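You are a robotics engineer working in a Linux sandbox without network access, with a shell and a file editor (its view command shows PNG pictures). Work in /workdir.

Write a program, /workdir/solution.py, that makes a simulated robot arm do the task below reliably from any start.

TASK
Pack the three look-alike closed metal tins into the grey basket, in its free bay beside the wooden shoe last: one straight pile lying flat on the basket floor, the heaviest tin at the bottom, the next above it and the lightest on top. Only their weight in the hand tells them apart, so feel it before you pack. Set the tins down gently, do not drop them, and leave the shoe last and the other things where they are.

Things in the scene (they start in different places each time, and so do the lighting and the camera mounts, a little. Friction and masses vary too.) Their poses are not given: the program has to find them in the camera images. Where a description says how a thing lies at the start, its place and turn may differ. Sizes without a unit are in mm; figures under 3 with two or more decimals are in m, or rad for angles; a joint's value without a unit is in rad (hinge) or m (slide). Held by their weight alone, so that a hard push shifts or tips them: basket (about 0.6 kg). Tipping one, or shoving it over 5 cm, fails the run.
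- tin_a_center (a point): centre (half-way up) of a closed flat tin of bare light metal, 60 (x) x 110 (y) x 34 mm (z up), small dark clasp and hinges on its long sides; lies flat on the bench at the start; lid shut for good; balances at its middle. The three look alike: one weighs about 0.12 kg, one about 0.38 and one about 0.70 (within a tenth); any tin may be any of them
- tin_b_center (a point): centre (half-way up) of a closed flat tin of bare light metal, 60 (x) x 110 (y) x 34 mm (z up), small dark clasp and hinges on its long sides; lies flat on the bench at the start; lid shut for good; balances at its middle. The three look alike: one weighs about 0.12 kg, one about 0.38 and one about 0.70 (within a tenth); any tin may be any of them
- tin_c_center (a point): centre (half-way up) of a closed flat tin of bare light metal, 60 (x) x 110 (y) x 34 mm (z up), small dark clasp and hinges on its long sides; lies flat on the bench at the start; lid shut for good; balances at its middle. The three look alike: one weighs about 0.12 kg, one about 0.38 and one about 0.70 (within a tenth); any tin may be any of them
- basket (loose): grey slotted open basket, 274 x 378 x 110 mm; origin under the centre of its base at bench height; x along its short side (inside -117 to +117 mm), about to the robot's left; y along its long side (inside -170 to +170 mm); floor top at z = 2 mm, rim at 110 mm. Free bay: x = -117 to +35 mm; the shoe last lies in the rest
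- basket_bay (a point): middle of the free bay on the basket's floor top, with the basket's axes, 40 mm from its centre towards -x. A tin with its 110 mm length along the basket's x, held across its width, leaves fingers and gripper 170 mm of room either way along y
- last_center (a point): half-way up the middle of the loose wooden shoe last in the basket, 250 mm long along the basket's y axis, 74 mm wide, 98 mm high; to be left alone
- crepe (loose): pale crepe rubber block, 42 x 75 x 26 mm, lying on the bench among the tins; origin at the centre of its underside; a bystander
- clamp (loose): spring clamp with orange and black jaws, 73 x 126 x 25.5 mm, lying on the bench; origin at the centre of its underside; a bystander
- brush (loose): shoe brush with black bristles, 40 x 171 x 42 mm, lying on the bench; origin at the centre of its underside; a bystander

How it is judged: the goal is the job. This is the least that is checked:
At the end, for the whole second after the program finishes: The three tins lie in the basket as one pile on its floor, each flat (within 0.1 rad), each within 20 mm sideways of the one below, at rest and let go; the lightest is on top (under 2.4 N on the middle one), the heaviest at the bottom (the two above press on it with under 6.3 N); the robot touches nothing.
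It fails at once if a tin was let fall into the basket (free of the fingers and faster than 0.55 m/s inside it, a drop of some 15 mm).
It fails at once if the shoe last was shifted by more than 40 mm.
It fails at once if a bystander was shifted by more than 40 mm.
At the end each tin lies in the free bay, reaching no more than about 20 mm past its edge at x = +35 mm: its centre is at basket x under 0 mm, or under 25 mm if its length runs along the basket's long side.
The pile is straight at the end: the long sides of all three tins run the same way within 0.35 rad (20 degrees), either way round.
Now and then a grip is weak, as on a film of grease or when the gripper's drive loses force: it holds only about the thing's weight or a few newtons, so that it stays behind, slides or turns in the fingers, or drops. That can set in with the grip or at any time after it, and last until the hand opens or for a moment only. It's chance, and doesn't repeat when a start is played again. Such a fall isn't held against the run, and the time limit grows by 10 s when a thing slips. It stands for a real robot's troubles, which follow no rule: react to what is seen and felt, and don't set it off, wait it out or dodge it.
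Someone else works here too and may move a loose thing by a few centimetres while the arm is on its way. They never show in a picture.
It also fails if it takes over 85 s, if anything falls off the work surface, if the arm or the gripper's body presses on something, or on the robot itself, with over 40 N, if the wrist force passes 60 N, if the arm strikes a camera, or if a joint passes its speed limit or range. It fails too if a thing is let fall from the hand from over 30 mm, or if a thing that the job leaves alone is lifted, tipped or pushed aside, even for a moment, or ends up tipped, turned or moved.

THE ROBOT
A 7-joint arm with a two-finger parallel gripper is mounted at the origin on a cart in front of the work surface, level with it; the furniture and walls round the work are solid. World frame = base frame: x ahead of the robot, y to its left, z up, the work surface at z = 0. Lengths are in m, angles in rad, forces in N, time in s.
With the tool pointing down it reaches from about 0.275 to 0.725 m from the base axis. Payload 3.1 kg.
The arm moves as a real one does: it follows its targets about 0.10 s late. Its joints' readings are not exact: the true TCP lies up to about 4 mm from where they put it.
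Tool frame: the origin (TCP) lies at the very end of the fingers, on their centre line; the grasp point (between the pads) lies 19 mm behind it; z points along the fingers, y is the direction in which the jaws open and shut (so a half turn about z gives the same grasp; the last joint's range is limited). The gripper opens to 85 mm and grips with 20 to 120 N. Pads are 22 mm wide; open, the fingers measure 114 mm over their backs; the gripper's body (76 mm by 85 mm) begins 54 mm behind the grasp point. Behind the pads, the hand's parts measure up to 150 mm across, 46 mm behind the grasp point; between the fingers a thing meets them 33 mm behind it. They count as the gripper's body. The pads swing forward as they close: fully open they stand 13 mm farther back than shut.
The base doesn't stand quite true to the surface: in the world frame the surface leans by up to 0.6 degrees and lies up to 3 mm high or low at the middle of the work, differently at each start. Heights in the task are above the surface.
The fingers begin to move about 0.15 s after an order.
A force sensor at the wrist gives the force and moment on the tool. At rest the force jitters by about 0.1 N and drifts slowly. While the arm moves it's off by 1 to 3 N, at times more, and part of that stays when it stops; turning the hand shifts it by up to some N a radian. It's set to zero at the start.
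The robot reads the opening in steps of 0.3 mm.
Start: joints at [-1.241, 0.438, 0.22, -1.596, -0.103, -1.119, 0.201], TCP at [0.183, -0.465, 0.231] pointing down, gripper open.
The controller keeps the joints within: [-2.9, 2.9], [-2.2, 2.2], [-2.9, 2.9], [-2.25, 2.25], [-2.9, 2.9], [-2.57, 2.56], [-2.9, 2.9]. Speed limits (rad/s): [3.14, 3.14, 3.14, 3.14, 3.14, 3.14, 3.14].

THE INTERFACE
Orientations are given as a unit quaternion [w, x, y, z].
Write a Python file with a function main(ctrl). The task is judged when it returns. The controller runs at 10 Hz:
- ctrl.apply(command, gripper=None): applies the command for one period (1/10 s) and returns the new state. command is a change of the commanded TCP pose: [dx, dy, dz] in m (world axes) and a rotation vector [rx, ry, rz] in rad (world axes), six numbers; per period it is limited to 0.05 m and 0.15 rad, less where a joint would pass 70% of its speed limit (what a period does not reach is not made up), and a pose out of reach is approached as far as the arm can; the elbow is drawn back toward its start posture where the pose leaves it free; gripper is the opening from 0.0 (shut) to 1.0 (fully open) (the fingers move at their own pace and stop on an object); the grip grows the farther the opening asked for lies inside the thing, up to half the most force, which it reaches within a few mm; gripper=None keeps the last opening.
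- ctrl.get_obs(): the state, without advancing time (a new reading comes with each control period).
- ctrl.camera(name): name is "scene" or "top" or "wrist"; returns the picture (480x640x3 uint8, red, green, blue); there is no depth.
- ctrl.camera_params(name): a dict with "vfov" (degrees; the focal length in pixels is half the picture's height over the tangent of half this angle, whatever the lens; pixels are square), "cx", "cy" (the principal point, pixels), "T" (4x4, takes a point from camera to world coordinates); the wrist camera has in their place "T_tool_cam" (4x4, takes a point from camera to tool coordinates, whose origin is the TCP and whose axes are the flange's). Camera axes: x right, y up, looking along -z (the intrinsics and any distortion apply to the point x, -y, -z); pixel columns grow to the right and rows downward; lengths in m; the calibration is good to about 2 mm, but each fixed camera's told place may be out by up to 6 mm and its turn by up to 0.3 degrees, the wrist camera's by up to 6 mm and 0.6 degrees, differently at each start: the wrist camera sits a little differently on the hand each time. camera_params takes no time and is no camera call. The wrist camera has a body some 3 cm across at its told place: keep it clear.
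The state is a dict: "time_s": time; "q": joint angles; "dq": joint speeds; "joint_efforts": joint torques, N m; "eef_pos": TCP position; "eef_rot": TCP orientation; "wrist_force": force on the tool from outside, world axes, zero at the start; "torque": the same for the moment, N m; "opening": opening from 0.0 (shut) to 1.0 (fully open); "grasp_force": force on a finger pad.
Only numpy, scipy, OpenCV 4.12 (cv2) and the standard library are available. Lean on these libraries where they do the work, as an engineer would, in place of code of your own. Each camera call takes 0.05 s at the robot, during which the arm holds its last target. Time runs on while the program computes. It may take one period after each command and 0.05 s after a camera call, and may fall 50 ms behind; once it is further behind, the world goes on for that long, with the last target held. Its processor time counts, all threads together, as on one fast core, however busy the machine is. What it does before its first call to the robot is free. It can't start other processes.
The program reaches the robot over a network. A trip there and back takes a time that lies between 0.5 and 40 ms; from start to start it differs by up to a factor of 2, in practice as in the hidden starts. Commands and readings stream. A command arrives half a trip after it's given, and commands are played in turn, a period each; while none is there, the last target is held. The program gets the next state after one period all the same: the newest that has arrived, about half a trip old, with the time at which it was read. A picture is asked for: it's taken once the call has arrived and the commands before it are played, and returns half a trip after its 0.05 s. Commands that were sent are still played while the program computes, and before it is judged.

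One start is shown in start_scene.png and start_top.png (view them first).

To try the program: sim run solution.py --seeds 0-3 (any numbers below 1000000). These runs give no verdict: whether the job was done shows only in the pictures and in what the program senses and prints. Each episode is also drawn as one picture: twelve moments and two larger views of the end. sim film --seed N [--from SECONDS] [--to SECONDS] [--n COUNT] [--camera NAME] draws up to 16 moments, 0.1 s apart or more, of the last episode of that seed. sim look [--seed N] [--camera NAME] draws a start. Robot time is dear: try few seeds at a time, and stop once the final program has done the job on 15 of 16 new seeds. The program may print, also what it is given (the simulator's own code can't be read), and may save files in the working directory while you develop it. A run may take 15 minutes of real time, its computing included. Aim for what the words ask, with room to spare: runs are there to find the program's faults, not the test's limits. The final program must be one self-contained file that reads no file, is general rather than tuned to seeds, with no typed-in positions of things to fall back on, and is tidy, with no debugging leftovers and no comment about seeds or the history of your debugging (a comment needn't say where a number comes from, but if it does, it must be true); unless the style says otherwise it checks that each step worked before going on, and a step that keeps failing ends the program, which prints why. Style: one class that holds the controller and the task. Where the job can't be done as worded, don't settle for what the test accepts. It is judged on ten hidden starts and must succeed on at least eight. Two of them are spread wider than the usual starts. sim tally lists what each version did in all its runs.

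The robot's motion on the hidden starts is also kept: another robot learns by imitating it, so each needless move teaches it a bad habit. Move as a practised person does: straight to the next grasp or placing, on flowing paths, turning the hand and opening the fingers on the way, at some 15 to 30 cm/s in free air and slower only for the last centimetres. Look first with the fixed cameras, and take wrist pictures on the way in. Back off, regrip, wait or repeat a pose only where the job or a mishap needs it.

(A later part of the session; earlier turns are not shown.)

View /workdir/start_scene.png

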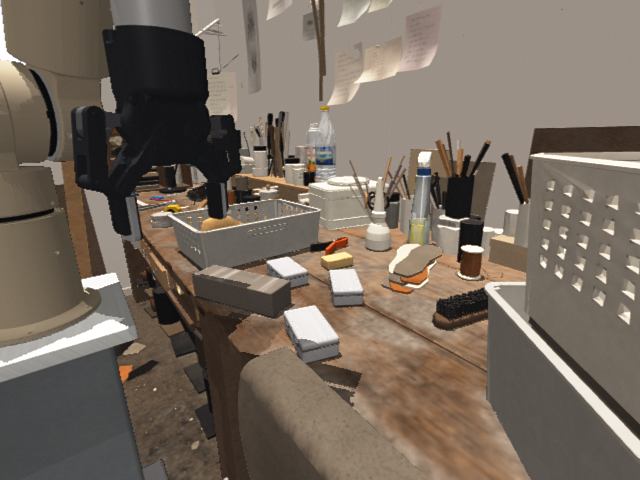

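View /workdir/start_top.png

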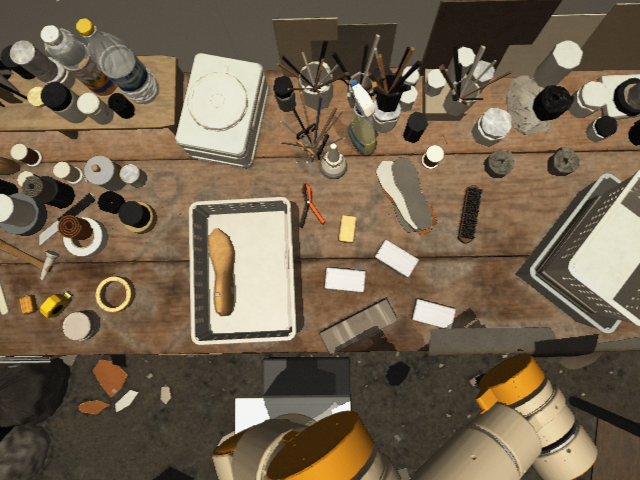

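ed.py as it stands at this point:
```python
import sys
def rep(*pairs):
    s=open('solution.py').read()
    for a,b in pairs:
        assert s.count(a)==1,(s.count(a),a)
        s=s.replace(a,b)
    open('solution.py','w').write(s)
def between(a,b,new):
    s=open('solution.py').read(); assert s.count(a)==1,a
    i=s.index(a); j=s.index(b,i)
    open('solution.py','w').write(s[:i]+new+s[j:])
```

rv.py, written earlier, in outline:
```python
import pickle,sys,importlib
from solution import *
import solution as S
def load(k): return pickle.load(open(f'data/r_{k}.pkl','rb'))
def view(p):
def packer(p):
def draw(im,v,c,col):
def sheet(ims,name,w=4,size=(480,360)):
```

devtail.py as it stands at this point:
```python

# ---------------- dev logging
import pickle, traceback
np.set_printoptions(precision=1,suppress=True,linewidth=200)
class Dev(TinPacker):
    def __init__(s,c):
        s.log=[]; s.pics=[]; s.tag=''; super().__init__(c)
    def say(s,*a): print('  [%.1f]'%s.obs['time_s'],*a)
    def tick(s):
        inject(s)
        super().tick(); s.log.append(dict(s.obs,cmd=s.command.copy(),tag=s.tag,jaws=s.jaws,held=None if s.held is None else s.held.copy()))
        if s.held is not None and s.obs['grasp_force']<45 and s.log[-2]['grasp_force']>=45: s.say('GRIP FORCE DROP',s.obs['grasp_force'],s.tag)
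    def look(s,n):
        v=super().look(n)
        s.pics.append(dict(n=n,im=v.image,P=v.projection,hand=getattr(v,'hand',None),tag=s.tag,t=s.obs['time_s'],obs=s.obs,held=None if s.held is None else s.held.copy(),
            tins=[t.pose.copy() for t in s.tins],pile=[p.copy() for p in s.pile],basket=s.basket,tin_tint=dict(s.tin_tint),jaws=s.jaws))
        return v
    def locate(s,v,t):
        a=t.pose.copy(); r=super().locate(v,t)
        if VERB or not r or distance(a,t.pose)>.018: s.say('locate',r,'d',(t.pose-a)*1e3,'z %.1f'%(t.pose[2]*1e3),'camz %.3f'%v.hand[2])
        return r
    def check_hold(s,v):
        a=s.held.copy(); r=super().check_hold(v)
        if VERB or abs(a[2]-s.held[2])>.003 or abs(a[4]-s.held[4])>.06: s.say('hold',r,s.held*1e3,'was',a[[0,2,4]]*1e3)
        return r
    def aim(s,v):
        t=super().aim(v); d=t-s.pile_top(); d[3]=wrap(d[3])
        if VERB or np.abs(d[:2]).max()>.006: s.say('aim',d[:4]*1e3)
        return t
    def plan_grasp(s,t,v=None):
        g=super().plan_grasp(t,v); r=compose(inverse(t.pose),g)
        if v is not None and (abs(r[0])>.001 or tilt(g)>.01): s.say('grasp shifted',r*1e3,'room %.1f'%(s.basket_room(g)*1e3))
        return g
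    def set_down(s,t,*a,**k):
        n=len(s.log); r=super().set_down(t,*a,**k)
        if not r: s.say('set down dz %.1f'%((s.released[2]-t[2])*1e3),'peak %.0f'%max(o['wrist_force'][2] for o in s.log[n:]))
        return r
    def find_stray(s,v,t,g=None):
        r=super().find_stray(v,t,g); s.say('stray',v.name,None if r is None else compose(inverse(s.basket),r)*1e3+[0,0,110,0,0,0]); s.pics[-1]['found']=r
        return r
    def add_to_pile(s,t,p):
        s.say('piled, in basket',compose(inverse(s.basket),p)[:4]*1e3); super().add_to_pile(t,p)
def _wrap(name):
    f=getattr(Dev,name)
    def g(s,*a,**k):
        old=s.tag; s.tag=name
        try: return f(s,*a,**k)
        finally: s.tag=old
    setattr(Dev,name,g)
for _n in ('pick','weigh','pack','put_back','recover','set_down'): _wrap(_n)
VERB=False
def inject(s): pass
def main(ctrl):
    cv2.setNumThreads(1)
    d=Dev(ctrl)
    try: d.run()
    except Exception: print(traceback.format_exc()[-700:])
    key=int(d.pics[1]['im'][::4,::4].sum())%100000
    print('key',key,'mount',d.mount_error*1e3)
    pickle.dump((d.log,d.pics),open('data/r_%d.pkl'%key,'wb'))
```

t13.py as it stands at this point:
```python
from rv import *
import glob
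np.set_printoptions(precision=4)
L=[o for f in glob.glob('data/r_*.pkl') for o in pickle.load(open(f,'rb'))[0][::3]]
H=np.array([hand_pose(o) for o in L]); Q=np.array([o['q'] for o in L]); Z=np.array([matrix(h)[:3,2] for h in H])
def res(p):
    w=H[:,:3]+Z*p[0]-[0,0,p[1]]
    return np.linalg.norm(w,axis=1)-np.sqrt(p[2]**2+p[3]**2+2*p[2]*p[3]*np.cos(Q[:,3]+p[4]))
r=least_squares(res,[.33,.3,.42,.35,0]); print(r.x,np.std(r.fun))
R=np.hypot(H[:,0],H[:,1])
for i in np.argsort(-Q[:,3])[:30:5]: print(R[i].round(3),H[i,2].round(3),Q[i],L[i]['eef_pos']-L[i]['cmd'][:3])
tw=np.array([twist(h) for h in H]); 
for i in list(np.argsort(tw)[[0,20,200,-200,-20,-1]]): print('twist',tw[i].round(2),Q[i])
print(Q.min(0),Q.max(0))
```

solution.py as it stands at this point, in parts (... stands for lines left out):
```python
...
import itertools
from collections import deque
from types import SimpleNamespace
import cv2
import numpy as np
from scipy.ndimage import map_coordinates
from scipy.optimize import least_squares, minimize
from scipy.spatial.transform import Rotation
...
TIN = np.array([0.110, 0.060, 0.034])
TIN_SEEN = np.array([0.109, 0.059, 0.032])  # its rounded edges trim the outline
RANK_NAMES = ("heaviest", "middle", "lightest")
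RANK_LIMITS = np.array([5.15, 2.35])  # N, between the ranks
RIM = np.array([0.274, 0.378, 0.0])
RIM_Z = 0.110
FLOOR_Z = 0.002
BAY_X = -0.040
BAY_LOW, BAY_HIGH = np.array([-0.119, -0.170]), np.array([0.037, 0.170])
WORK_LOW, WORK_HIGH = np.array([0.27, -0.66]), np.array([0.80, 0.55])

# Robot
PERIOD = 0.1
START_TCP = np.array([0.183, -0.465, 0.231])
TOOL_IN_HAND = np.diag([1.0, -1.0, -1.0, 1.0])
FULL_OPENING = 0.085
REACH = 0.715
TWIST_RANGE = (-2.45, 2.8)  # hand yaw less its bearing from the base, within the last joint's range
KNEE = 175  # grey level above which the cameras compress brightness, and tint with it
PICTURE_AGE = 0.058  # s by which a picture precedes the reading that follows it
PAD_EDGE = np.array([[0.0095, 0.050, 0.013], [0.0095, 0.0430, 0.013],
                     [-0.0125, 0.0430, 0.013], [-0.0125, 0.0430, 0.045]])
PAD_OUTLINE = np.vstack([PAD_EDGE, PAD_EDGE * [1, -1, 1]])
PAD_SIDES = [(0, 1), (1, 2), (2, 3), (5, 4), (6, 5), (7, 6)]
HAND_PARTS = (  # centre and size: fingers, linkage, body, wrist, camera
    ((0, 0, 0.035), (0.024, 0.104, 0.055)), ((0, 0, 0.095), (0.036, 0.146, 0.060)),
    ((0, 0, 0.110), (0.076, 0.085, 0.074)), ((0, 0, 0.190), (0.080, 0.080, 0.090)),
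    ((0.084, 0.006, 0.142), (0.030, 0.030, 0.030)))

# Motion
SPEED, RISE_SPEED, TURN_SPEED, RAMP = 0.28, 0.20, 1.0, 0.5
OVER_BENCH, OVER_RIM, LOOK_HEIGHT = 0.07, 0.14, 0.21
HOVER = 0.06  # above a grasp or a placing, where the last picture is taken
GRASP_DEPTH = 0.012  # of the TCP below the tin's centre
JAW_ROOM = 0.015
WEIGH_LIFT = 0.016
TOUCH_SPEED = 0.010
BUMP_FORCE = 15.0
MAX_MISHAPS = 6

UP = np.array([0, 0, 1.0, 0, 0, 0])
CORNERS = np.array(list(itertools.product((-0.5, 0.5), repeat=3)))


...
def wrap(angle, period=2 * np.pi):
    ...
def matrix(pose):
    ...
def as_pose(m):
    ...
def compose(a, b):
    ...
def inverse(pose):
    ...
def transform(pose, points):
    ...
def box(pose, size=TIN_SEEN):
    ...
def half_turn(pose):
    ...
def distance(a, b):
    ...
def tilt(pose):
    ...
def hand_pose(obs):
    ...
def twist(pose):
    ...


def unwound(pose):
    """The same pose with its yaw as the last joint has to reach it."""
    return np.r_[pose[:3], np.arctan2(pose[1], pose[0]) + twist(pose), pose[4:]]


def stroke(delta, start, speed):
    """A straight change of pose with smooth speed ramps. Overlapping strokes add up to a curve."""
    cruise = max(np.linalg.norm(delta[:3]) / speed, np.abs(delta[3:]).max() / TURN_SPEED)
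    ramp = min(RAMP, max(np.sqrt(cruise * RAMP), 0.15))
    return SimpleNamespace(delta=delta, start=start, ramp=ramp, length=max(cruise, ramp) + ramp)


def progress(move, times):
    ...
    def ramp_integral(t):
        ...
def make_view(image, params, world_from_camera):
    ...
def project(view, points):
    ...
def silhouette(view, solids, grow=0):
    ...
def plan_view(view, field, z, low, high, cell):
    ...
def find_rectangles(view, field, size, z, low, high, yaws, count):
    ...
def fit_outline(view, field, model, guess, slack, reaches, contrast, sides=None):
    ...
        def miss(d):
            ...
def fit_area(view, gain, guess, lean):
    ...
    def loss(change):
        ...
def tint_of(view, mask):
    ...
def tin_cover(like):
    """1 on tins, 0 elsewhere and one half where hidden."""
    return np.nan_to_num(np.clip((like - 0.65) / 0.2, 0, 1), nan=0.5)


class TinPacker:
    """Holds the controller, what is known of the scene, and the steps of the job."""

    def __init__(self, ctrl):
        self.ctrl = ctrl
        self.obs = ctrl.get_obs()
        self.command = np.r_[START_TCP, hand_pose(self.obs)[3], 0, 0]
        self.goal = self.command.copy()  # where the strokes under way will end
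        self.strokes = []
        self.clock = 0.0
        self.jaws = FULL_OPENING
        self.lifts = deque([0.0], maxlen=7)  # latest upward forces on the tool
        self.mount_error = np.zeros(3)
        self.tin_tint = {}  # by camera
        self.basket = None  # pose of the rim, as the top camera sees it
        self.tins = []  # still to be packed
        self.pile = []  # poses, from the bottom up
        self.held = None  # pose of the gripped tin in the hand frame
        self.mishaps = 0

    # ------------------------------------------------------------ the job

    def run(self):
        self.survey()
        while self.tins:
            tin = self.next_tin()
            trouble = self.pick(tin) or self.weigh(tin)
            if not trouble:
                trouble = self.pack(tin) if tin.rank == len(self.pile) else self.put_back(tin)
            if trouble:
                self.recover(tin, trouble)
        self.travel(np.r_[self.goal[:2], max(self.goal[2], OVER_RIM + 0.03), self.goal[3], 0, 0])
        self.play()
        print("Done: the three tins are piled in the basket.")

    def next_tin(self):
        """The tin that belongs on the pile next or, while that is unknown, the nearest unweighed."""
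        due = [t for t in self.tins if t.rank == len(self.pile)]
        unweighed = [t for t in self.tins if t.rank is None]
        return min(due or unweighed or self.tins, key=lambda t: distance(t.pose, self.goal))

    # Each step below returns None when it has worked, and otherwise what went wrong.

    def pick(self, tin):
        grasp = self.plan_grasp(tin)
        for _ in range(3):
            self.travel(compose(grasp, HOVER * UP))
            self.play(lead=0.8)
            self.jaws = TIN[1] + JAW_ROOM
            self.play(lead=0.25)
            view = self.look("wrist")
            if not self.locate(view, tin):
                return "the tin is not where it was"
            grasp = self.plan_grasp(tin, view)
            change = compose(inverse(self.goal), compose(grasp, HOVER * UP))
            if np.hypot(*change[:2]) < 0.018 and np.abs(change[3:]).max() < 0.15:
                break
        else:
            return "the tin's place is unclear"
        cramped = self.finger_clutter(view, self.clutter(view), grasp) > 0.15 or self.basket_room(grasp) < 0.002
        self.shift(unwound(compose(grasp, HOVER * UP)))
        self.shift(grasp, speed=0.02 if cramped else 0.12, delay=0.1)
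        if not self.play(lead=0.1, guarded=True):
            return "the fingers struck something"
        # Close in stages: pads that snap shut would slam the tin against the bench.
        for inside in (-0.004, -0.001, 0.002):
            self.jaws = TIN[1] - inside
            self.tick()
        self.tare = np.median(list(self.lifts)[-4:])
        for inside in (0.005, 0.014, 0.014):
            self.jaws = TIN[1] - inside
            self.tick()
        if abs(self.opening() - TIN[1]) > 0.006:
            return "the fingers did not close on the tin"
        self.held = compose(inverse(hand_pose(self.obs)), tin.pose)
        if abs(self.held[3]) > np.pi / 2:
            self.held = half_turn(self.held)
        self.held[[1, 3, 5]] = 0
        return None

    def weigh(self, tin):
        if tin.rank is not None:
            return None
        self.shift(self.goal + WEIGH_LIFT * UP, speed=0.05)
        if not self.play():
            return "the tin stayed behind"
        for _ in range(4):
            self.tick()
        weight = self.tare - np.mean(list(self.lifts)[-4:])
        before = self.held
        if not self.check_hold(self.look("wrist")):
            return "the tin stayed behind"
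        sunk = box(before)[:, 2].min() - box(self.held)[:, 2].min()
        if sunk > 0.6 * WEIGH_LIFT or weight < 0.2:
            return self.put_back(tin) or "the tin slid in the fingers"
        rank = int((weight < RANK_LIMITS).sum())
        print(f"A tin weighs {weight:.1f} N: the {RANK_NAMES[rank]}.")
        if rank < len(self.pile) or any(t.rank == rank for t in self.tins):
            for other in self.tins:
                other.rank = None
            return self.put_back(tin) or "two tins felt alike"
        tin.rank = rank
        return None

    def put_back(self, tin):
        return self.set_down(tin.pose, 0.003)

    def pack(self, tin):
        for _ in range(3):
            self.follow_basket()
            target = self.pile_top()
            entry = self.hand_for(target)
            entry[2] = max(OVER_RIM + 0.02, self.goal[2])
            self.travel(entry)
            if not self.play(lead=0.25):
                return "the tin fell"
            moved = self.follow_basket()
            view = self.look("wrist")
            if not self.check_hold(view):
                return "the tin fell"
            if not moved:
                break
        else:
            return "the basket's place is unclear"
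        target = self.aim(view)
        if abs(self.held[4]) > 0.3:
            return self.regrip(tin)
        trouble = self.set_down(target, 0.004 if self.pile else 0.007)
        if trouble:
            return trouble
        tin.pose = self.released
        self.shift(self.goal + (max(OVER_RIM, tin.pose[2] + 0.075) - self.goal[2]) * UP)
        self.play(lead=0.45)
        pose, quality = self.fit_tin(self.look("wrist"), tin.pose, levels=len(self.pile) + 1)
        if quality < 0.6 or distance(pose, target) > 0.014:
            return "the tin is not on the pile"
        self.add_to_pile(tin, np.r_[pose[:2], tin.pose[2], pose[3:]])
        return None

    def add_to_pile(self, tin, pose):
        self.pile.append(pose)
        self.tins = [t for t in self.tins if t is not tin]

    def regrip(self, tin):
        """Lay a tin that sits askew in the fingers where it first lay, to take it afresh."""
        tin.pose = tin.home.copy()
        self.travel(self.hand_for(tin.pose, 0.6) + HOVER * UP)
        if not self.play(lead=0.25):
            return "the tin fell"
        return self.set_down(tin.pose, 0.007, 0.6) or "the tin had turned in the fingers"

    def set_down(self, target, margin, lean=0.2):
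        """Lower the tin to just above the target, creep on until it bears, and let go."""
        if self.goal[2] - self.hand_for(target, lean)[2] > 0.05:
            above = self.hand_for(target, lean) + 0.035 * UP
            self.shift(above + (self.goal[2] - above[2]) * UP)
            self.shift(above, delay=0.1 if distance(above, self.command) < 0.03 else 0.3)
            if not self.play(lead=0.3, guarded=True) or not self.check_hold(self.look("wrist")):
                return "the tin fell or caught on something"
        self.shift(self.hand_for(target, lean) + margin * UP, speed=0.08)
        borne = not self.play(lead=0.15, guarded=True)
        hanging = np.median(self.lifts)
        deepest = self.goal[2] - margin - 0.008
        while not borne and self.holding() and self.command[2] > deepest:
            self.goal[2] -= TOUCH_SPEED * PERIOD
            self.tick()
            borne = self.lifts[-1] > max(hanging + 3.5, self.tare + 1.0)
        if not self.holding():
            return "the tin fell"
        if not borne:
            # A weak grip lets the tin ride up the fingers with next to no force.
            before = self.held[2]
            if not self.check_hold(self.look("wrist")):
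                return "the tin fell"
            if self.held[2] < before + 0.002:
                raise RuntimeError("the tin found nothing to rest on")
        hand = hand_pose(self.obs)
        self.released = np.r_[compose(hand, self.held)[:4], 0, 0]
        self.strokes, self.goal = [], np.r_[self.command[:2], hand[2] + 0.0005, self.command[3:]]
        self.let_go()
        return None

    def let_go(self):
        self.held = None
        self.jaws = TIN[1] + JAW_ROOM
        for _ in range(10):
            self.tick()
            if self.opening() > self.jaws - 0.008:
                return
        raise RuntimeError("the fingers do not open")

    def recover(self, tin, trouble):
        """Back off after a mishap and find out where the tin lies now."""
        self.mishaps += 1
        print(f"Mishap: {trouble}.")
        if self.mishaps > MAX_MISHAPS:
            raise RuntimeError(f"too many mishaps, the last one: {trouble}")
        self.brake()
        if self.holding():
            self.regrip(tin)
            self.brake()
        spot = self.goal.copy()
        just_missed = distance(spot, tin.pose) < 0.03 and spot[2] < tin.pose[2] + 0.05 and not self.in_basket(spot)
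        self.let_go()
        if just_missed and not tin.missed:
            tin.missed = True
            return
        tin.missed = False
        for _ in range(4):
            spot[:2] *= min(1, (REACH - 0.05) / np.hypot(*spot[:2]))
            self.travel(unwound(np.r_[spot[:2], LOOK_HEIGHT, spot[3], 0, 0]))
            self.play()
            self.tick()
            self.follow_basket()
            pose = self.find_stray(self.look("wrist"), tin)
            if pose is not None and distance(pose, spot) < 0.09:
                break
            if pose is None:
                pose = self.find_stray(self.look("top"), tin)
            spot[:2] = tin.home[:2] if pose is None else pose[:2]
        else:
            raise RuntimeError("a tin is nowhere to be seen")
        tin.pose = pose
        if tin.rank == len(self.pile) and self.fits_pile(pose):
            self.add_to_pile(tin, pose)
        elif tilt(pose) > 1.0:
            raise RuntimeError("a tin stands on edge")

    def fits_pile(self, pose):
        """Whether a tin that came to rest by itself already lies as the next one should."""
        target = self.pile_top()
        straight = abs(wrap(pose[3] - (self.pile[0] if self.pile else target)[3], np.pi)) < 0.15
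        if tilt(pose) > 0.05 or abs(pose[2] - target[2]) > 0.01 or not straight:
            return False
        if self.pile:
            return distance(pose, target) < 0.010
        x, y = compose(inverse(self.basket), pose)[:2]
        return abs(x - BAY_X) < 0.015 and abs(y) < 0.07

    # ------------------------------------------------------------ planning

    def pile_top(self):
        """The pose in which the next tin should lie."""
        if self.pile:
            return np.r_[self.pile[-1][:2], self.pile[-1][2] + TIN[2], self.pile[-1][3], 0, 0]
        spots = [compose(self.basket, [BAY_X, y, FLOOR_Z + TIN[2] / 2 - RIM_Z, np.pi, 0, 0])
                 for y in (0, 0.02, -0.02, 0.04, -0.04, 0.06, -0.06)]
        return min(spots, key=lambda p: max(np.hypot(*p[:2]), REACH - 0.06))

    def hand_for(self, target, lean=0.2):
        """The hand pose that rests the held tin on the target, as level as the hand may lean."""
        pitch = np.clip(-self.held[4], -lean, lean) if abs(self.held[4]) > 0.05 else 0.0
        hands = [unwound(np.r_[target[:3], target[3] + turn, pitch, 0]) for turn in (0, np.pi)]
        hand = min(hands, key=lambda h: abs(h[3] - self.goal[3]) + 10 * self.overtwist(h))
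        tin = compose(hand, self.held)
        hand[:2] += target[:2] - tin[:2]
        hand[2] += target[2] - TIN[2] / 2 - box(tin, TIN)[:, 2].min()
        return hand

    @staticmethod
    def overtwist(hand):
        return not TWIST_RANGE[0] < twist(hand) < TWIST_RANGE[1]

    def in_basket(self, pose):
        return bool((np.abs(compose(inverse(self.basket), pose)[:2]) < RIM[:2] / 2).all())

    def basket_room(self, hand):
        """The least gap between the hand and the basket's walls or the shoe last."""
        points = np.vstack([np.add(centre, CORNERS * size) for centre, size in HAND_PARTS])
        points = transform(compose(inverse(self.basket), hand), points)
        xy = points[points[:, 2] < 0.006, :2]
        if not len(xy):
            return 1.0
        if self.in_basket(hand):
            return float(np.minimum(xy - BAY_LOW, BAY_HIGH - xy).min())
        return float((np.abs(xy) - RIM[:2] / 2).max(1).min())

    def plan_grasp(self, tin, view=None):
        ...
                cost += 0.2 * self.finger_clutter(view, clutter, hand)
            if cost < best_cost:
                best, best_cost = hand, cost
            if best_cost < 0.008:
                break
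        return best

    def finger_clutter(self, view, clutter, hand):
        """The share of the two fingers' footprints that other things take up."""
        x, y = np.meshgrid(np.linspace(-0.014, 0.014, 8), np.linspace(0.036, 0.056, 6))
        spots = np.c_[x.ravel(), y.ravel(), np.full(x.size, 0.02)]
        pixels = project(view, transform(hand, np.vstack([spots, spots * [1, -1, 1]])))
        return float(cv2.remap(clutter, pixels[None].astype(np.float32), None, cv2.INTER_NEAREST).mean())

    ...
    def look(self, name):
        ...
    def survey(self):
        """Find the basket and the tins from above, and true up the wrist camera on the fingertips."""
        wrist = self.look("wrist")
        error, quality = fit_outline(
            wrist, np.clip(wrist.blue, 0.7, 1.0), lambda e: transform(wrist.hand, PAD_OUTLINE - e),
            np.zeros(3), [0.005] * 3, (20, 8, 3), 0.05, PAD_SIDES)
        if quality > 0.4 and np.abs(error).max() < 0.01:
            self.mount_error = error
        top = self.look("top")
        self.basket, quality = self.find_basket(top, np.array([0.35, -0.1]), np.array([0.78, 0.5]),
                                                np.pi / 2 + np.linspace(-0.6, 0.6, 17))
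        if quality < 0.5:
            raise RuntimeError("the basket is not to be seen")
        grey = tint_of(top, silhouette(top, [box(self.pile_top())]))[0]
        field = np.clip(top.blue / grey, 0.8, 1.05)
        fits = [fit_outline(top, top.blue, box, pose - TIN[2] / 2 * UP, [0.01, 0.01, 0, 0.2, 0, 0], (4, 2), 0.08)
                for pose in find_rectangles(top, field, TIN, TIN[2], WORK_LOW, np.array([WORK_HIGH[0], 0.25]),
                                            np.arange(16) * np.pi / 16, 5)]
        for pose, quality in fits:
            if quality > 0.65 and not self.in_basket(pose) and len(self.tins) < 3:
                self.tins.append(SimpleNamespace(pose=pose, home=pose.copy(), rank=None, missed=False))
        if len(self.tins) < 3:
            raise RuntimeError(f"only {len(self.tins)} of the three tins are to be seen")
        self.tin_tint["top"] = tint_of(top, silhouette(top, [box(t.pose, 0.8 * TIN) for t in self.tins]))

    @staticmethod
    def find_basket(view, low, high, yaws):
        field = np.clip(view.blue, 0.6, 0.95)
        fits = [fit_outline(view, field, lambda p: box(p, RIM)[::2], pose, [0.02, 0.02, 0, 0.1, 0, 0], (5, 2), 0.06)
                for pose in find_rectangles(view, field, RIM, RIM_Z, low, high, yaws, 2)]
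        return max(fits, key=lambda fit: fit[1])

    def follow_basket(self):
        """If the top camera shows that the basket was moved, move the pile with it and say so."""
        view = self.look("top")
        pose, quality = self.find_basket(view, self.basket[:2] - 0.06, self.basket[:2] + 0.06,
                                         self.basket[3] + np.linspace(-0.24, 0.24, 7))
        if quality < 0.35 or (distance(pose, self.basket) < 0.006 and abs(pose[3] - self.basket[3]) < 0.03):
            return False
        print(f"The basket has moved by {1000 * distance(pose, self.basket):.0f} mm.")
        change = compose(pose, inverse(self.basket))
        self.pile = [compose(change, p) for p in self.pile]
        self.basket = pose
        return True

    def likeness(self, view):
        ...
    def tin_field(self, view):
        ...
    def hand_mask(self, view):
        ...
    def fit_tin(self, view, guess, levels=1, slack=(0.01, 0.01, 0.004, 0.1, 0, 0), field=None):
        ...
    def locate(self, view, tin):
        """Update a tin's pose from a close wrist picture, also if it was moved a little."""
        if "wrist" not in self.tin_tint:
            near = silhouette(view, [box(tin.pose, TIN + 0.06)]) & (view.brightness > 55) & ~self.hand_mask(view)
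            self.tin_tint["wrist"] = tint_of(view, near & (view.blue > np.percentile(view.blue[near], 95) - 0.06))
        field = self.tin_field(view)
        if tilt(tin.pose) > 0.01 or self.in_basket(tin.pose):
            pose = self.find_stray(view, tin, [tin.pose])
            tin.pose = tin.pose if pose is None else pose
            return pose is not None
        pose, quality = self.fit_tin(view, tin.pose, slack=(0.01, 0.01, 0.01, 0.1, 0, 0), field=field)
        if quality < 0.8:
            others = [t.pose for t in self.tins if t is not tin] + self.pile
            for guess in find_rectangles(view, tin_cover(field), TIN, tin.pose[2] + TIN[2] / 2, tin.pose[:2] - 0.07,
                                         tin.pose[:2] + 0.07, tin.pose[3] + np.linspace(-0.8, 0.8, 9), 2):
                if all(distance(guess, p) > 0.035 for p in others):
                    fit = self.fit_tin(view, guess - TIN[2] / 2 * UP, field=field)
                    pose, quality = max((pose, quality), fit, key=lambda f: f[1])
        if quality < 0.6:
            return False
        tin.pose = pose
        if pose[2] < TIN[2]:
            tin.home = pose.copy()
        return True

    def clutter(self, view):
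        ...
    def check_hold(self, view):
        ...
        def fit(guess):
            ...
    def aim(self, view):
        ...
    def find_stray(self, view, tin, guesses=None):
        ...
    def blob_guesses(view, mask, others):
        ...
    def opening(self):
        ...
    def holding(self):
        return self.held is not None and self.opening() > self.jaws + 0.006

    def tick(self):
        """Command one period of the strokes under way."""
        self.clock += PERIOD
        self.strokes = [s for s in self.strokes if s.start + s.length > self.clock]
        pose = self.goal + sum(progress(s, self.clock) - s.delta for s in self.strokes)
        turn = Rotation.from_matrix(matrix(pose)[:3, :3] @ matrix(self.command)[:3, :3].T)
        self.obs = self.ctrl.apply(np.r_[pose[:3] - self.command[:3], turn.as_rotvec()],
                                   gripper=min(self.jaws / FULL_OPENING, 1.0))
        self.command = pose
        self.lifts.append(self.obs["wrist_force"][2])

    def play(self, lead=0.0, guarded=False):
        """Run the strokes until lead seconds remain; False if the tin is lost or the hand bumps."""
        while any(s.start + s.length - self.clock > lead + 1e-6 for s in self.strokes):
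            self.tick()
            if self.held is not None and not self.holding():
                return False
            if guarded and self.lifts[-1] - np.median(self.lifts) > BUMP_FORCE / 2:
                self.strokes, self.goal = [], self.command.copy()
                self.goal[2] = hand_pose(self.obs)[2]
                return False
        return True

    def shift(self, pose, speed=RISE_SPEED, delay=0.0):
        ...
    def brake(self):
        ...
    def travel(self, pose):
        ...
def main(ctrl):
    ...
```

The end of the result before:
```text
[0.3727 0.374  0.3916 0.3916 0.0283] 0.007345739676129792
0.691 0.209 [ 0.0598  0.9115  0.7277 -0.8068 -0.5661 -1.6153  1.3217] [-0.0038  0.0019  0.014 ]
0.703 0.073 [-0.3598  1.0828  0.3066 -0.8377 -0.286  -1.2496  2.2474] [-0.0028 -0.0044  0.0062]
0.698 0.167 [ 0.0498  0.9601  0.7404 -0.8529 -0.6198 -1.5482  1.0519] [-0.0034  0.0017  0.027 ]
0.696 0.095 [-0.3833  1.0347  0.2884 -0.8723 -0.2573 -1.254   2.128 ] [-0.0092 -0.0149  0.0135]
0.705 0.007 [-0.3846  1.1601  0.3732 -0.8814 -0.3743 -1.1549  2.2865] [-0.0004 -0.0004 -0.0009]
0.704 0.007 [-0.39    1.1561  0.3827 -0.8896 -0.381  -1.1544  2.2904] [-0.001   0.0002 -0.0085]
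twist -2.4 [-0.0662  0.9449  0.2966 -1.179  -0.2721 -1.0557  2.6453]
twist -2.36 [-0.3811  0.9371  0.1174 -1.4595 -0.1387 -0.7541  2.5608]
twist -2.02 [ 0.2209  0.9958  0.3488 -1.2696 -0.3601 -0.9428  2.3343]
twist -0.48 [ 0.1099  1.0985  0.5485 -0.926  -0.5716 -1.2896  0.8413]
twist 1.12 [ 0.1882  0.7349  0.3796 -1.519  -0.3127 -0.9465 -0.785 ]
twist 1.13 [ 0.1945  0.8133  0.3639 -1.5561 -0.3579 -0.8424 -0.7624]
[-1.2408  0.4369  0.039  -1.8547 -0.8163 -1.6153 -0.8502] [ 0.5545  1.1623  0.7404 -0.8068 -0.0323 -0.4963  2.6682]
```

```bash
cd /workdir; cat > e6.py <<'E'
from ed import *
rep(("REACH = 0.715\n","SHOULDER_Z, UPPER_ARM, WRIST_Z, REACH = 0.375, 0.39, 0.37, 0.745  # REACH is from shoulder to wrist\n"),
("TWIST_RANGE = (-2.45, 2.8)","TWIST_RANGE = (-2.5, 2.8)"),
("BAY_LOW, BAY_HIGH = np.array([-0.119, -0.170]), np.array([0.037, 0.170])","BAY_LOW, BAY_HIGH = np.array([-0.117, -0.170]), np.array([0.037, 0.170])\nWALL_FLARE = 0.08"),
("BUMP_FORCE = 15.0","BUMP_FORCE = 7.5"),("BUMP_FORCE / 2","BUMP_FORCE"),
('''def stroke(''','''def overtwisted(hand):
    return not TWIST_RANGE[0] < twist(hand) < TWIST_RANGE[1]


def overreach(hand):
    """How much nearer to the base the hand has to come for the arm to reach it."""
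    wrist = transform(hand, WRIST_Z * UP[:3])
    return max(np.hypot(*wrist[:2]) - np.sqrt(REACH ** 2 - (wrist[2] - SHOULDER_Z) ** 2), 0)


def on_edge(tin_pose):
    return abs(tin_pose[5]) > 1.0


def jaw_width(tin_pose):
    return TIN[2] if on_edge(tin_pose) else TIN[1]


def stroke('''),
('''        turn = Rotation.from_matrix''','''        pose[:2] *= 1 - overreach(pose) / np.hypot(*pose[:2])
        turn = Rotation.from_matrix'''),
('''    @staticmethod
    def overtwist(hand):
        return not TWIST_RANGE[0] < twist(hand) < TWIST_RANGE[1]

''',''),
("max(np.hypot(*p[:2]), REACH - 0.06)","max(np.hypot(*p[:2]), 0.66)"),
("        self.mishaps = 0\n","        self.tare = 0.0  # upward force on the empty hand just before the grip\n        self.mishaps = 0\n"),
)
between('''    def run(self):''','''    def next_tin''','''    def run(self):
        self.survey()
        while self.tins:
            tin = self.next_tin()
            trouble = self.handle(tin)
            if trouble:
                self.recover(tin, trouble)
        self.travel(np.r_[self.goal[:2], max(self.goal[2], OVER_RIM + 0.03), self.goal[3], 0, 0])
        self.play()
        print("Done: the three tins are piled in the basket.")

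''')
between('''    def pick(self, tin):''','''    def fits_pile''','''    def handle(self, tin):
        trouble = self.pick(tin)
        if trouble:
            return trouble
        if on_edge(tin.pose):
            return self.lay_flat(tin)
        if tin.rank is None:
            trouble = self.weigh(tin)
        return trouble or (self.pack(tin) if tin.rank == len(self.pile) else self.put_back(tin))

    def pick(self, tin):
        grasp = self.plan_grasp(tin)
        for _ in range(3):
            self.travel(unwound(compose(grasp, HOVER * UP)))
            self.play(lead=0.8)
            self.jaws = jaw_width(tin.pose) + JAW_ROOM
            self.play(lead=0.3)
            view = self.look("wrist")
            if not self.locate(view, tin):
                return "the tin is not where it was"
            clutter = self.clutter(view)
            grasp = self.plan_grasp(tin, lambda hand: self.finger_clutter(view, clutter, hand))
            change = compose(inverse(self.goal), compose(grasp, HOVER * UP))
            if np.hypot(*change[:2]) < 0.018 and np.abs(change[3:]).max() < 0.15:
                break
        else:
            return "the tin's place is unclear"
        cramped = self.finger_clutter(view, clutter, grasp) > 0.15 or self.basket_room(grasp) < 0.002
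        self.shift(unwound(compose(grasp, HOVER * UP)))
        self.shift(grasp, speed=0.02 if cramped else 0.12)
        if not self.play(lead=0.1, guarded=True):
            return "the fingers struck something"
        return self.grip(tin)

    def grip(self, tin):
        """Close in stages: pads that snap shut would slam the tin against the bench."""
        width = jaw_width(tin.pose)
        for gap in (0.004, 0.001, -0.001):
            self.jaws = width + gap
            self.tick()
        self.tare = np.median(list(self.lifts)[-4:])
        for gap in (-0.004, -SQUEEZE):
            self.jaws = width + gap
            self.tick()
        for _ in range(5):
            self.tick()
            if self.obs["grasp_force"] > 30:
                break
        else:
            return "the grip is not firm"
        if abs(self.opening() - width) > 0.006:
            return "the fingers did not close on the tin"
        held = compose(inverse(hand_pose(self.obs)), tin.pose)
        if abs(held[3]) > np.pi / 2:
            held = half_turn(held)
        self.held = np.array([held[0], 0, held[2], 0, held[4], np.pi / 2 if on_edge(tin.pose) else 0])
        return None

    def weigh(self, tin):
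        self.shift(self.goal + WEIGH_LIFT * UP, speed=0.05)
        self.play()
        for _ in range(4):
            self.tick()
        weight = self.tare - np.mean(list(self.lifts)[-4:])
        before = self.held
        if not self.check_hold(self.look("wrist")):
            return "the tin stayed behind"
        if box(before)[:, 2].min() - box(self.held)[:, 2].min() > 0.6 * WEIGH_LIFT or weight < 0.1:
            return self.put_back(tin) or "the tin slid in the fingers"
        rank = int((weight < RANK_LIMITS).sum())
        print(f"A tin weighs {weight:.1f} N: the {RANK_NAMES[rank]}.")
        if rank < len(self.pile) or any(t.rank == rank for t in self.tins):
            for other in self.tins:
                other.rank = None
            return self.put_back(tin) or "two tins felt alike"
        tin.rank = rank
        return None

    def put_back(self, tin):
        return self.set_down(tin, tin.pose, 0.003, lean=0.6, roll=self.goal[5])

    def pack(self, tin):
        self.follow_basket()
        for _ in range(3):
            entry = self.hand_for(self.pile_top())
            entry[2] = max(OVER_RIM + 0.02, self.goal[2])
            self.travel(entry)
            if not self.play(lead=0.25):
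                return "the tin slipped out"
            moved = self.follow_basket()
            view = self.look("wrist")
            if not self.check_hold(view):
                return "the tin slipped out"
            if not moved:
                break
        else:
            return "the basket's place is unclear"
        target = self.aim(view)
        trouble = self.set_down(tin, target, 0.004 if self.pile else 0.007)
        if trouble:
            return trouble
        self.shift(self.goal + (max(OVER_RIM, tin.pose[2] + 0.075) - self.goal[2]) * UP)
        self.play(lead=0.45)
        pose, quality = self.fit_tin(self.look("wrist"), tin.pose, levels=len(self.pile) + 1)
        if quality < 0.6 or distance(pose, target) > 0.014 or abs(tin.pose[2] - target[2]) > 0.015:
            return "the tin is not on the pile"
        self.add_to_pile(tin, np.r_[pose[:2], tin.pose[2], pose[3:]])
        return None

    def add_to_pile(self, tin, pose):
        self.pile.append(pose)
        self.tins = [t for t in self.tins if t is not tin]

    def set_down(self, tin, target, margin, lean=0.2, roll=0.0):
        """Lower the tin to a margin above the target, feel for the support and let go."""
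        for height in (0.035, margin):
            hand = self.hand_for(target, lean, roll)
            if self.in_basket(target) and (abs(self.held[4]) > lean + 0.12 or self.basket_room(hand) < 0):
                return "the tin sits askew in the fingers"
            if height == margin:
                self.shift(hand + margin * UP, speed=0.08)
            elif self.goal[2] - hand[2] > 0.045:
                self.shift(hand + (self.goal[2] - hand[2]) * UP)
                self.shift(hand + height * UP, delay=0.1 if distance(hand, self.command) < 0.03 else 0.3)
                if not self.play(lead=0.3, guarded=True) or not self.check_hold(self.look("wrist")):
                    return "the tin slipped out or caught on something"
        borne = not self.play(lead=0.15, guarded=True) or self.feel_for_support(hand[2], target)
        if not self.holding():
            return "the tin slipped out"
        if not borne:
            return "the tin found nothing to rest on"
        hand = hand_pose(self.obs)
        tin.pose = np.r_[compose(hand, self.held)[:4], 0, self.held[5]]
        self.strokes, self.goal = [], np.r_[self.command[:2], hand[2] + 0.0005, self.command[3:]]
        self.let_go(tin)
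        return None

    def feel_for_support(self, expected_z, target):
        """Creep down until the tin's weight is off the hand."""
        hanging = np.median(self.lifts)
        for depth in (0.008, 0.014):
            while self.holding() and self.command[2] > expected_z - depth:
                self.goal[2] -= TOUCH_SPEED * PERIOD
                self.tick()
                eased = self.command[2] < expected_z and min(list(self.lifts)[-3:]) > hanging + 1.5
                if eased or self.lifts[-1] > max(hanging + 3.5, self.tare + 1.0):
                    return True
            # In a weak grip the tin rides up the fingers with next to no force.
            view = self.look("wrist")
            if not self.check_hold(view):
                return False
            bottom = transform(view.hand, box(self.held, TIN))[:, 2].min()
            if bottom > target[2] - TIN[2] / 2 - 0.004:
                return True
        return False

    def let_go(self, tin):
        self.held = None
        self.jaws = jaw_width(tin.pose) + JAW_ROOM
        for _ in range(10):
            self.tick()
            if self.opening() > self.jaws - 0.008:
                return
        raise RuntimeError("the fingers do not open")

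    # ------------------------------------------------------------ mishaps

    def take_to_bench(self, tin, place):
        self.travel(self.hand_for(place, 0.6) + HOVER * UP)
        if not self.play(lead=0.25):
            return "the tin slipped out"
        return self.set_down(tin, place, 0.007, lean=0.6)

    def lay_flat(self, tin):
        """Stand a tin that fell onto its long side beside its first place, and tip it over into it."""
        trouble = self.take_to_bench(tin, compose(tin.home, [0, -0.025, 0, 0, 0, 0]))
        if trouble:
            return trouble
        across = np.r_[transform(tin.home, np.array([0, 1.0, 0])) - tin.home[:3], 0, 0, 0]
        self.jaws = FULL_OPENING
        self.shift(np.r_[tin.pose[:2], tin.pose[2] + 0.006, self.goal[3], 0, 0], speed=0.08)
        self.play()
        self.shift(self.goal + 0.06 * across, speed=0.04)
        if not self.play(guarded=True):
            return "the fingers struck something"
        tin.pose = tin.home + 0.022 * across
        return None

    def recover(self, tin, trouble):
        """Get the hand free after a mishap and find out where the tin lies now."""
        self.mishaps += 1
        print(f"Mishap: {trouble}.")
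        if self.mishaps > MAX_MISHAPS:
            raise RuntimeError(f"too many mishaps, the last one: {trouble}")
        self.brake()
        if self.holding():
            trouble = self.take_to_bench(tin, tin.home)
            if self.holding():
                raise RuntimeError(f"the tin cannot be laid down: {trouble}")
            self.brake()
        self.let_go(tin)
        # A tin lost on the spot is simply taken again: the picture on the way in will show it.
        on_the_spot = distance(self.goal, tin.pose) < 0.03 and self.goal[2] < tin.pose[2] + 0.09
        tin.retried = on_the_spot and not tin.retried and not self.in_basket(tin.pose)
        if tin.retried:
            return
        view = self.search(tin)
        if self.pile and self.in_basket(tin.pose):
            self.recheck_pile(view, tin)
        if tin.rank == len(self.pile) and self.fits_pile(tin.pose):
            self.add_to_pile(tin, tin.pose)
        elif abs(tin.pose[4]) > 1.2:
            raise RuntimeError("a tin stands on its end")

    def search(self, tin):
        """Look for a lost tin from above, starting where the hand is. Returns the picture that shows it."""
        spot = self.goal[:2]
        for tries_left in range(3, -1, -1):
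            self.travel(unwound(np.r_[spot, LOOK_HEIGHT, self.goal[3], 0, 0]))
            self.play()
            self.tick()
            self.follow_basket()
            view = self.look("wrist")
            pose = self.find_stray(view, tin)
            if pose is not None and (distance(pose, spot) < 0.12 or not tries_left):
                tin.pose = pose
                return view
            if pose is None:
                pose = self.find_stray(self.look("top"), tin)
            spot = tin.home[:2] if pose is None else pose[:2]
        raise RuntimeError("a tin is nowhere to be seen")

    def recheck_pile(self, view, fallen):
        """Follow the pile's top tin if the fallen one knocked it, and take it up again if it is off."""
        if distance(fallen.pose, self.pile[-1]) < 0.03:
            return
        before = self.pile.pop()
        top = SimpleNamespace(pose=before, home=fallen.home, rank=len(self.pile), retried=False)
        pose = self.find_stray(view, top, [before])
        if pose is None or (distance(pose, before) < 0.005 and abs(wrap(pose[3] - before[3], np.pi)) < 0.08):
            self.pile.append(before)
        elif self.fits_pile(pose):
            self.pile.append(np.r_[pose[:2], before[2], pose[3], 0, 0])
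        else:
            top.pose = pose
            self.tins.append(top)

''')
rep(("missed=False","retried=False"),("JAW_ROOM = 0.015","JAW_ROOM, SQUEEZE = 0.015, 0.014"),
("self.opening() > self.jaws + 0.006","self.opening() > self.jaws + SQUEEZE / 2"),
("        if pose[2] < TIN[2]:\n","        if pose[2] < TIN[2] and distance(pose, tin.home) < 0.07:\n"),
("distance(pose, target) < 0.010","distance(pose, target) < 0.012"),
)
between('''    def hand_for''','''    def in_basket''','''    def hand_for(self, target, lean=0.2, roll=0.0):
        """The hand pose that rests the held tin on the target, as level as the hand may lean."""
        pitch = np.clip(-self.held[4], -lean, lean) if abs(self.held[4]) > 0.05 else 0.0
        hands = []
        for turn in (0, np.pi):
            hand = np.r_[target[:3], target[3] + turn, pitch, roll]
            tin = compose(hand, self.held)
            hand[:2] += target[:2] - tin[:2]
            hand[2] += target[2] - TIN[2] / 2 - box(tin, TIN)[:, 2].min()
            hands.append(unwound(hand))
        return min(hands, key=lambda h: abs(h[3] - self.goal[3]) + 10 * overtwisted(h))

''')
between('''        xy = points[points''','''    def finger_clutter''','''        low = points[points[:, 2] < 0.006]
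        if not len(low):
            return 1.0
        xy, flare = low[:, :2], WALL_FLARE * (low[:, 2:] + RIM_Z)
        if self.in_basket(hand):
            return float(np.minimum(xy - BAY_LOW + flare, BAY_HIGH + flare * [0, 1] - xy).min())
        return float((np.abs(xy) - RIM[:2] / 2).max(1).min())

    def plan_grasp(self, tin, blocked=lambda hand: 0.0):
        """A grasp across the tin, square on at its middle unless something is in the way."""
        packings = [p[3] for p in map(unwound, (self.pile_top(), half_turn(self.pile_top()))) if not overtwisted(p)]
        way = min(map(unwound, (tin.pose, half_turn(tin.pose))),
                  key=lambda w: abs(w[3] - self.goal[3]) + 0.9 * np.abs(w[3] - packings).min() + 10 * overtwisted(w))
        square = wrap(way[5], np.pi / 2) if on_edge(way) else way[5]
        pitches = (way[4], way[4] / 2, 0) if abs(way[4]) > 0.05 else (way[4], 0.15, -0.15)
        options = [(abs(along) + 0.3 * abs(roll) + 0.05 * abs(pitch - way[4]) + 0.03 * (abs(pitch) > abs(way[4])),
                    along, pitch, square + roll)
                   for along in (0, 0.008, -0.008, 0.016, -0.016, 0.024, -0.024)
                   for pitch in pitches for roll in (0, 0.08, -0.08, 0.2, -0.2)]
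        best, best_cost = None, np.inf
        for cost, along, pitch, roll in sorted(options):
            if cost >= best_cost:
                break
            hand = compose(np.r_[transform(way, np.array([along, 0, 0])), way[3], pitch, roll], -GRASP_DEPTH * UP)
            tips = transform(hand, CORNERS * (0.022, 0.09, 0) + (0, 0, 0.006))
            hand = unwound(compose(hand, max(0.005 - tips[:, 2].min(), 0) * UP))
            cost += 8 * max(0.005 - self.basket_room(hand), 0) + 8 * overreach(hand) + 0.2 * blocked(hand)
            if cost < best_cost:
                best, best_cost = hand, cost
        return best

''')
rep(("np.linspace(0.036, 0.056, 6))","self.jaws / 2 + np.linspace(-0.001, 0.018, 6))"))
between('''    @staticmethod
    def find_basket''','''        print(f"The basket''','''    def find_basket(self, view, low, high, yaws):
        """The rim's pose, and how much more of it lies on edges than of the rim as known so far."""
        field = np.clip(view.blue, 0.6, 0.95)
        field[self.arm_mask(view)] = np.nan

        def fit(guess, slack, reaches):
            return fit_outline(view, field, lambda p: box(p, RIM)[::2], guess, (slack, slack, 0, 5 * slack, 0, 0),
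                               reaches, 0.06)

        guesses = find_rectangles(view, np.nan_to_num(field, nan=0.78), RIM, RIM_Z, low, high, yaws, 2)
        pose, quality = max((fit(guess, 0.02, (5, 2)) for guess in guesses), key=lambda f: f[1])
        return pose, quality - (0 if self.basket is None else fit(self.basket, 0.0002, (2,))[1])

    def arm_mask(self, view):
        turn, lean = self.obs["q"][:2]
        hand, shoulder = hand_pose(self.obs), SHOULDER_Z * UP[:3]
        elbow = transform(np.r_[shoulder, turn, lean, 0], UPPER_ARM * UP[:3])
        joints = [shoulder, elbow, transform(hand, WRIST_Z * UP[:3]), transform(hand, 0.08 * UP[:3])]
        return silhouette(view, [np.vstack([a + 0.16 * CORNERS, b + 0.16 * CORNERS]) for a, b in zip(joints, joints[1:])])

    def follow_basket(self):
        """If the top camera shows that the basket was moved, move the pile with it and say so."""
        pose, gain = self.find_basket(self.look("top"), self.basket[:2] - 0.06, self.basket[:2] + 0.06,
                                      self.basket[3] + np.linspace(-0.24, 0.24, 7))
        if gain < 0.15 or (distance(pose, self.basket) < 0.006 and abs(pose[3] - self.basket[3]) < 0.03):
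            return False
''')
E
python3 e6.py
python3 - <<'E'
s=open('devtail.py').read()
s=s.replace("""    def set_down(s,t,*a,**k):
        n=len(s.log); r=super().set_down(t,*a,**k)
        if not r: s.say('set down dz %.1f'%((s.released[2]-t[2])*1e3)""","""    def set_down(s,tin,t,*a,**k):
        n=len(s.log); r=super().set_down(tin,t,*a,**k)
        if not r: s.say('set down dz %.1f'%((tin.pose[2]-t[2])*1e3)""")
s=s.replace("g=super().plan_grasp(t,v);","g=super().plan_grasp(t,*([v] if v else []));").replace("'room %.1f'%(s.basket_room(g)*1e3))","'room %.1f'%(s.basket_room(g)*1e3),'blocked %.2f'%v(g))").replace("'recover','set_down')","'recover','set_down','lay_flat')")
open('devtail.py','w').write(s)
E
cat > t14.py <<'E'
from rv import *
import glob,time
ims=[]; G=[]; R=[]; rng=np.random.default_rng(0)
for f in sorted(glob.glob('data/r_*.pkl')):
    log,pics=pickle.load(open(f,'rb')); b0=pics[2]['basket']
    for p in pics[2:]:
        if p['n']!='top': continue
        v=view(p); s=packer(p); s.basket=b0; t=time.time()
        a=lambda: s.find_basket(v,s.basket[:2]-.06,s.basket[:2]+.06,s.basket[3]+np.linspace(-.24,.24,7))
        pose,g=a(); t=time.time()-t
        if g>.08 or distance(pose,b0)>.006: print(f,p['t'],'still',(pose-b0)[:4]*1e3,round(g,2))
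        an=rng.uniform(0,6.28); s.basket=b0+np.r_[.03*np.cos(an),.03*np.sin(an),0,rng.uniform(-.1,.1),0,0]
        pose,g=a(); R.append((p['hand'] is None and hand_pose(p['obs'])[2]>.1,g>.15 and distance(pose,b0)<.008,g>.15 and distance(pose,b0)>=.008)); G.append(t)
        if len(ims)<8 and rng.random()<.15:
            im=p['im'].copy(); m=s.arm_mask(v); im[m]=im[m]//2+[0,0,100]; ims.append(im)
R=np.array(R); print(np.mean(G),'entry',R[R[:,0]==1].sum(0),'low',(R[:,0]==0).sum(),R[R[:,0]==0].sum(0)); sheet(ims,'a')
E
python3 t14.py
```

View /workdir/pics/a.png

```text
data/r_17769.pkl 36.9417 still [  3.8  53.4   0.  160. ] 0.0
data/r_19635.pkl 19.575 still [ 1.8  5.7  0.  19.1] 0.05
data/r_19635.pkl 25.6167 still [ 2.1  8.5  0.  23.2] 0.2
data/r_19635.pkl 28.7417 still [ 1.6  8.7  0.  23.2] 0.1
data/r_19635.pkl 30.5167 still [ 2.1  8.2  0.  24.2] 0.22
data/r_19635.pkl 39.7667 still [ 1.6  8.9  0.  25. ] 0.11
data/r_19635.pkl 41.5417 still [ 1.8  8.4  0.  25.3] 0.23
data/r_19635.pkl 49.4167 still [ 1.7  8.6  0.  24.4] 0.13
data/r_19635.pkl 52.1917 still [ 2.3  8.4  0.  21.2] 0.25
data/r_53353.pkl 18.1667 still [53.6 -8.5  0.  13.2] -0.07
data/r_53353.pkl 28.6833 still [53.6 -8.5  0.  13.6] -0.1
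data/r_53353.pkl 38.2 still [50.9 -9.   0.  25.1] -0.15
data/r_61115.pkl 49.3 still [-17.5 -38.7   0.  240. ] -1.0
data/r_63355.pkl 24.2167 still [-45.8  25.1   0.  240. ] 0.0
data/r_63355.pkl 26.9833 still [-17.3  -8.    0.   72.7] -0.07
data/r_63657.pkl 7.2333 still [50.5 -0.2  0.  86. ] -0.49
data/r_6367.pkl 15.725 still [33.5 -2.   0.   0.2] -0.19
data/r_6367.pkl 17.4 still [25.5 -3.8  0.   8.8] -0.49
data/r_6367.pkl 17.5583 still [32.6 -4.   0.   3.6] -0.52
0.014934156132840562 entry [49 34 11] low 38 [ 0 33  4]
```

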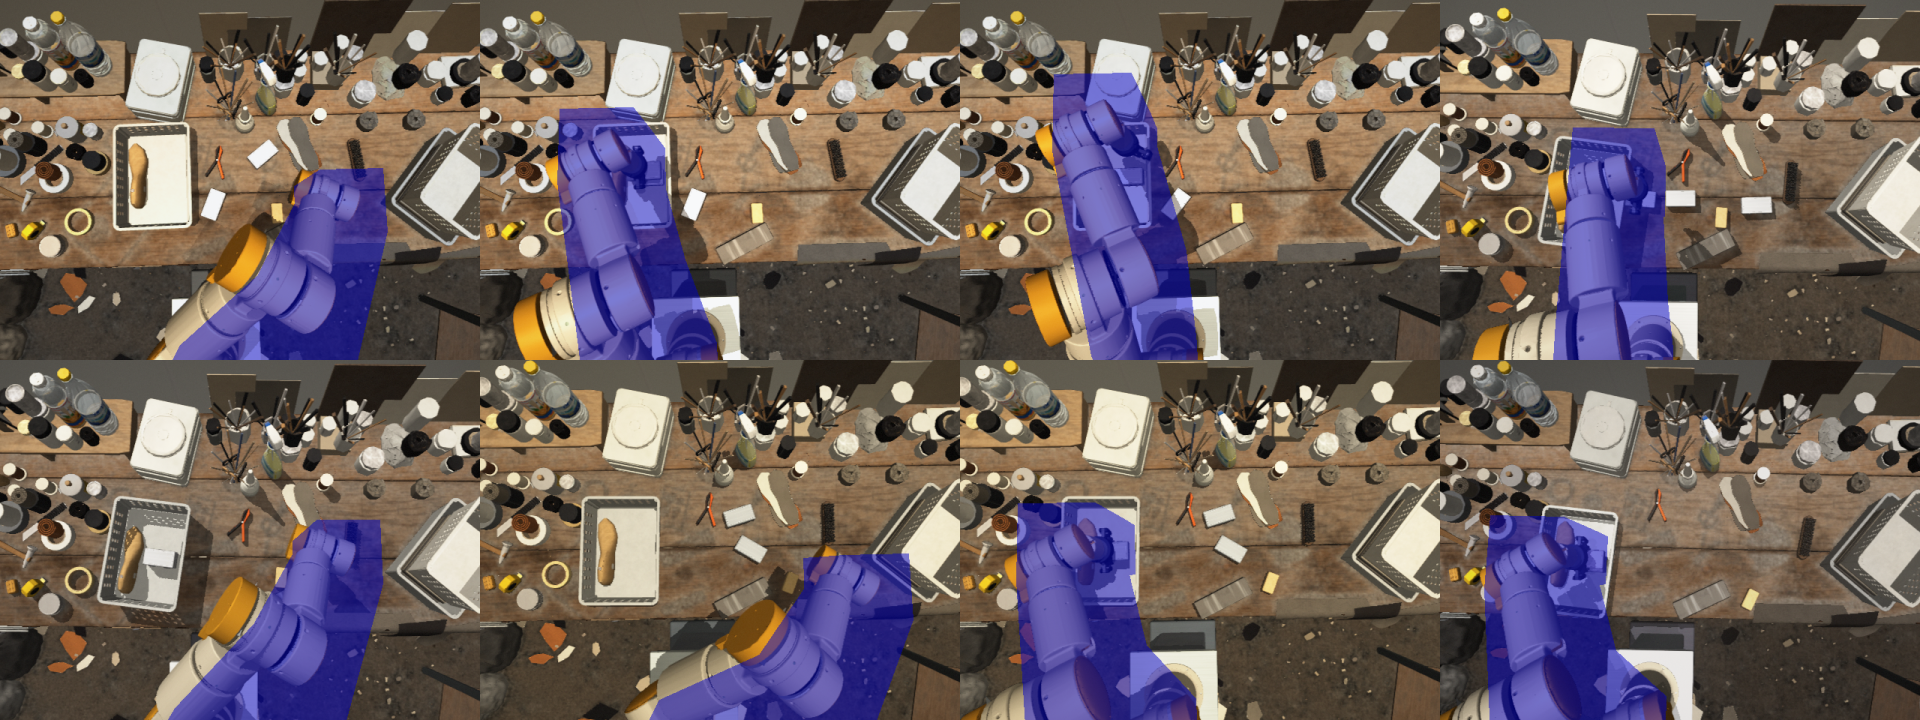

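```bash
cd /workdir; cat > t15.py <<'E'
from rv import *
import glob,time
D=[]
for f in sorted(glob.glob('data/r_*.pkl')):
    if '19635' in f: continue
    log,pics=pickle.load(open(f,'rb')); b0=pics[2]['basket']
    D+=[(view(p),packer(p),b0) for p in pics[2:] if p['n']=='top' and p['tag']=='pack']
def mask(s,view,w,off):
    turn, lean = s.obs["q"][:2]
    hand, shoulder = hand_pose(s.obs), SHOULDER_Z * UP[:3]
    o=off*np.array([-np.sin(turn),np.cos(turn),0])
    elbow = transform(np.r_[shoulder, turn, lean, 0], UPPER_ARM * UP[:3])
    joints = [shoulder+o, elbow+o, transform(hand, WRIST_Z * UP[:3])+o/2, transform(hand, 0.08 * UP[:3])]
    return silhouette(view, [np.vstack([a + w * CORNERS, b + w * CORNERS]) for a, b in zip(joints, joints[1:])])
def fb(s,view,w,off,n,fill,lo):
    field = np.clip(view.blue, lo, 0.95)
    if w: field[mask(s,view,w,off)] = np.nan
    def fit(guess, slack, reaches):
        return fit_outline(view, field, lambda p: box(p, RIM)[::2], guess, (slack, slack, 0, 5 * slack, 0, 0),reaches, 0.06)
    g = find_rectangles(view, np.nan_to_num(field, nan=fill), RIM, RIM_Z, s.basket[:2]-.05,s.basket[:2]+.05,s.basket[3]+np.linspace(-.2,.2,7), 1)
    g += [s.basket]
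    F=[fit(g[0], 0.02, (5, 2))]+([fit(s.basket,.03,(16,5,2))] if n else [])
    pose, quality = max(F, key=lambda f: f[1])
    return pose, quality - fit(s.basket, 0.0002, (2,))[1]
for cfg in [(0,0,0,.78,.6),(0,0,1,.78,.6),(0,0,1,.78,.78),(.1,.03,0,.78,.6),(.1,.03,1,.78,.6),(.1,.03,1,.87,.78),(.12,.04,1,.85,.6),(.12,.04,1,.78,.6),(.08,.03,1,.8,.7)]:
    rng=np.random.default_rng(0); R=[]
    for v,s,b0 in D:
        s.basket=b0; pose,g=fb(s,v,*cfg); fa=g>.15 and distance(pose,b0)>.006
        for k in range(3):
            an=rng.uniform(0,6.28); s.basket=b0+np.r_[.03*np.cos(an),.03*np.sin(an),0,rng.uniform(-.1,.1),0,0]
            pose,g=fb(s,v,*cfg); R.append((hand_pose(s.obs)[2]>.1,fa,g>.15 and distance(pose,b0)<.008,g>.15 and distance(pose,b0)>=.008))
    R=np.array(R); print(cfg,'entry',R[R[:,0]==1][:,1:].mean(0)*100,'low',R[R[:,0]==0][:,1:].mean(0)*100)
E
python3 t15.py
```

```text
(0, 0, 0, 0.78, 0.6) entry [ 0.  98.9  0. ] low [ 0.  96.9  2.1]
(0, 0, 1, 0.78, 0.6) entry [ 0.  98.9  0. ] low [ 0. 99.  0.]
(0, 0, 1, 0.78, 0.78) entry [ 0.  82.2  4.4] low [ 0.  89.6  0. ]
(0.1, 0.03, 0, 0.78, 0.6) entry [ 0.  98.9  0. ] low [ 0.  95.8  2.1]
(0.1, 0.03, 1, 0.78, 0.6) entry [ 0.  98.9  0. ] low [ 0. 99.  0.]
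(0.1, 0.03, 1, 0.87, 0.78) entry [ 3.3 82.2  5.6] low [ 0.  89.6  0. ]
(0.12, 0.04, 1, 0.85, 0.6) entry [ 0.  98.9  0. ] low [  0. 100.   0.]
(0.12, 0.04, 1, 0.78, 0.6) entry [ 0.  98.9  0. ] low [  0. 100.   0.]
(0.08, 0.03, 1, 0.8, 0.7) entry [ 0.  98.9  0. ] low [  0. 100.   0.]
```

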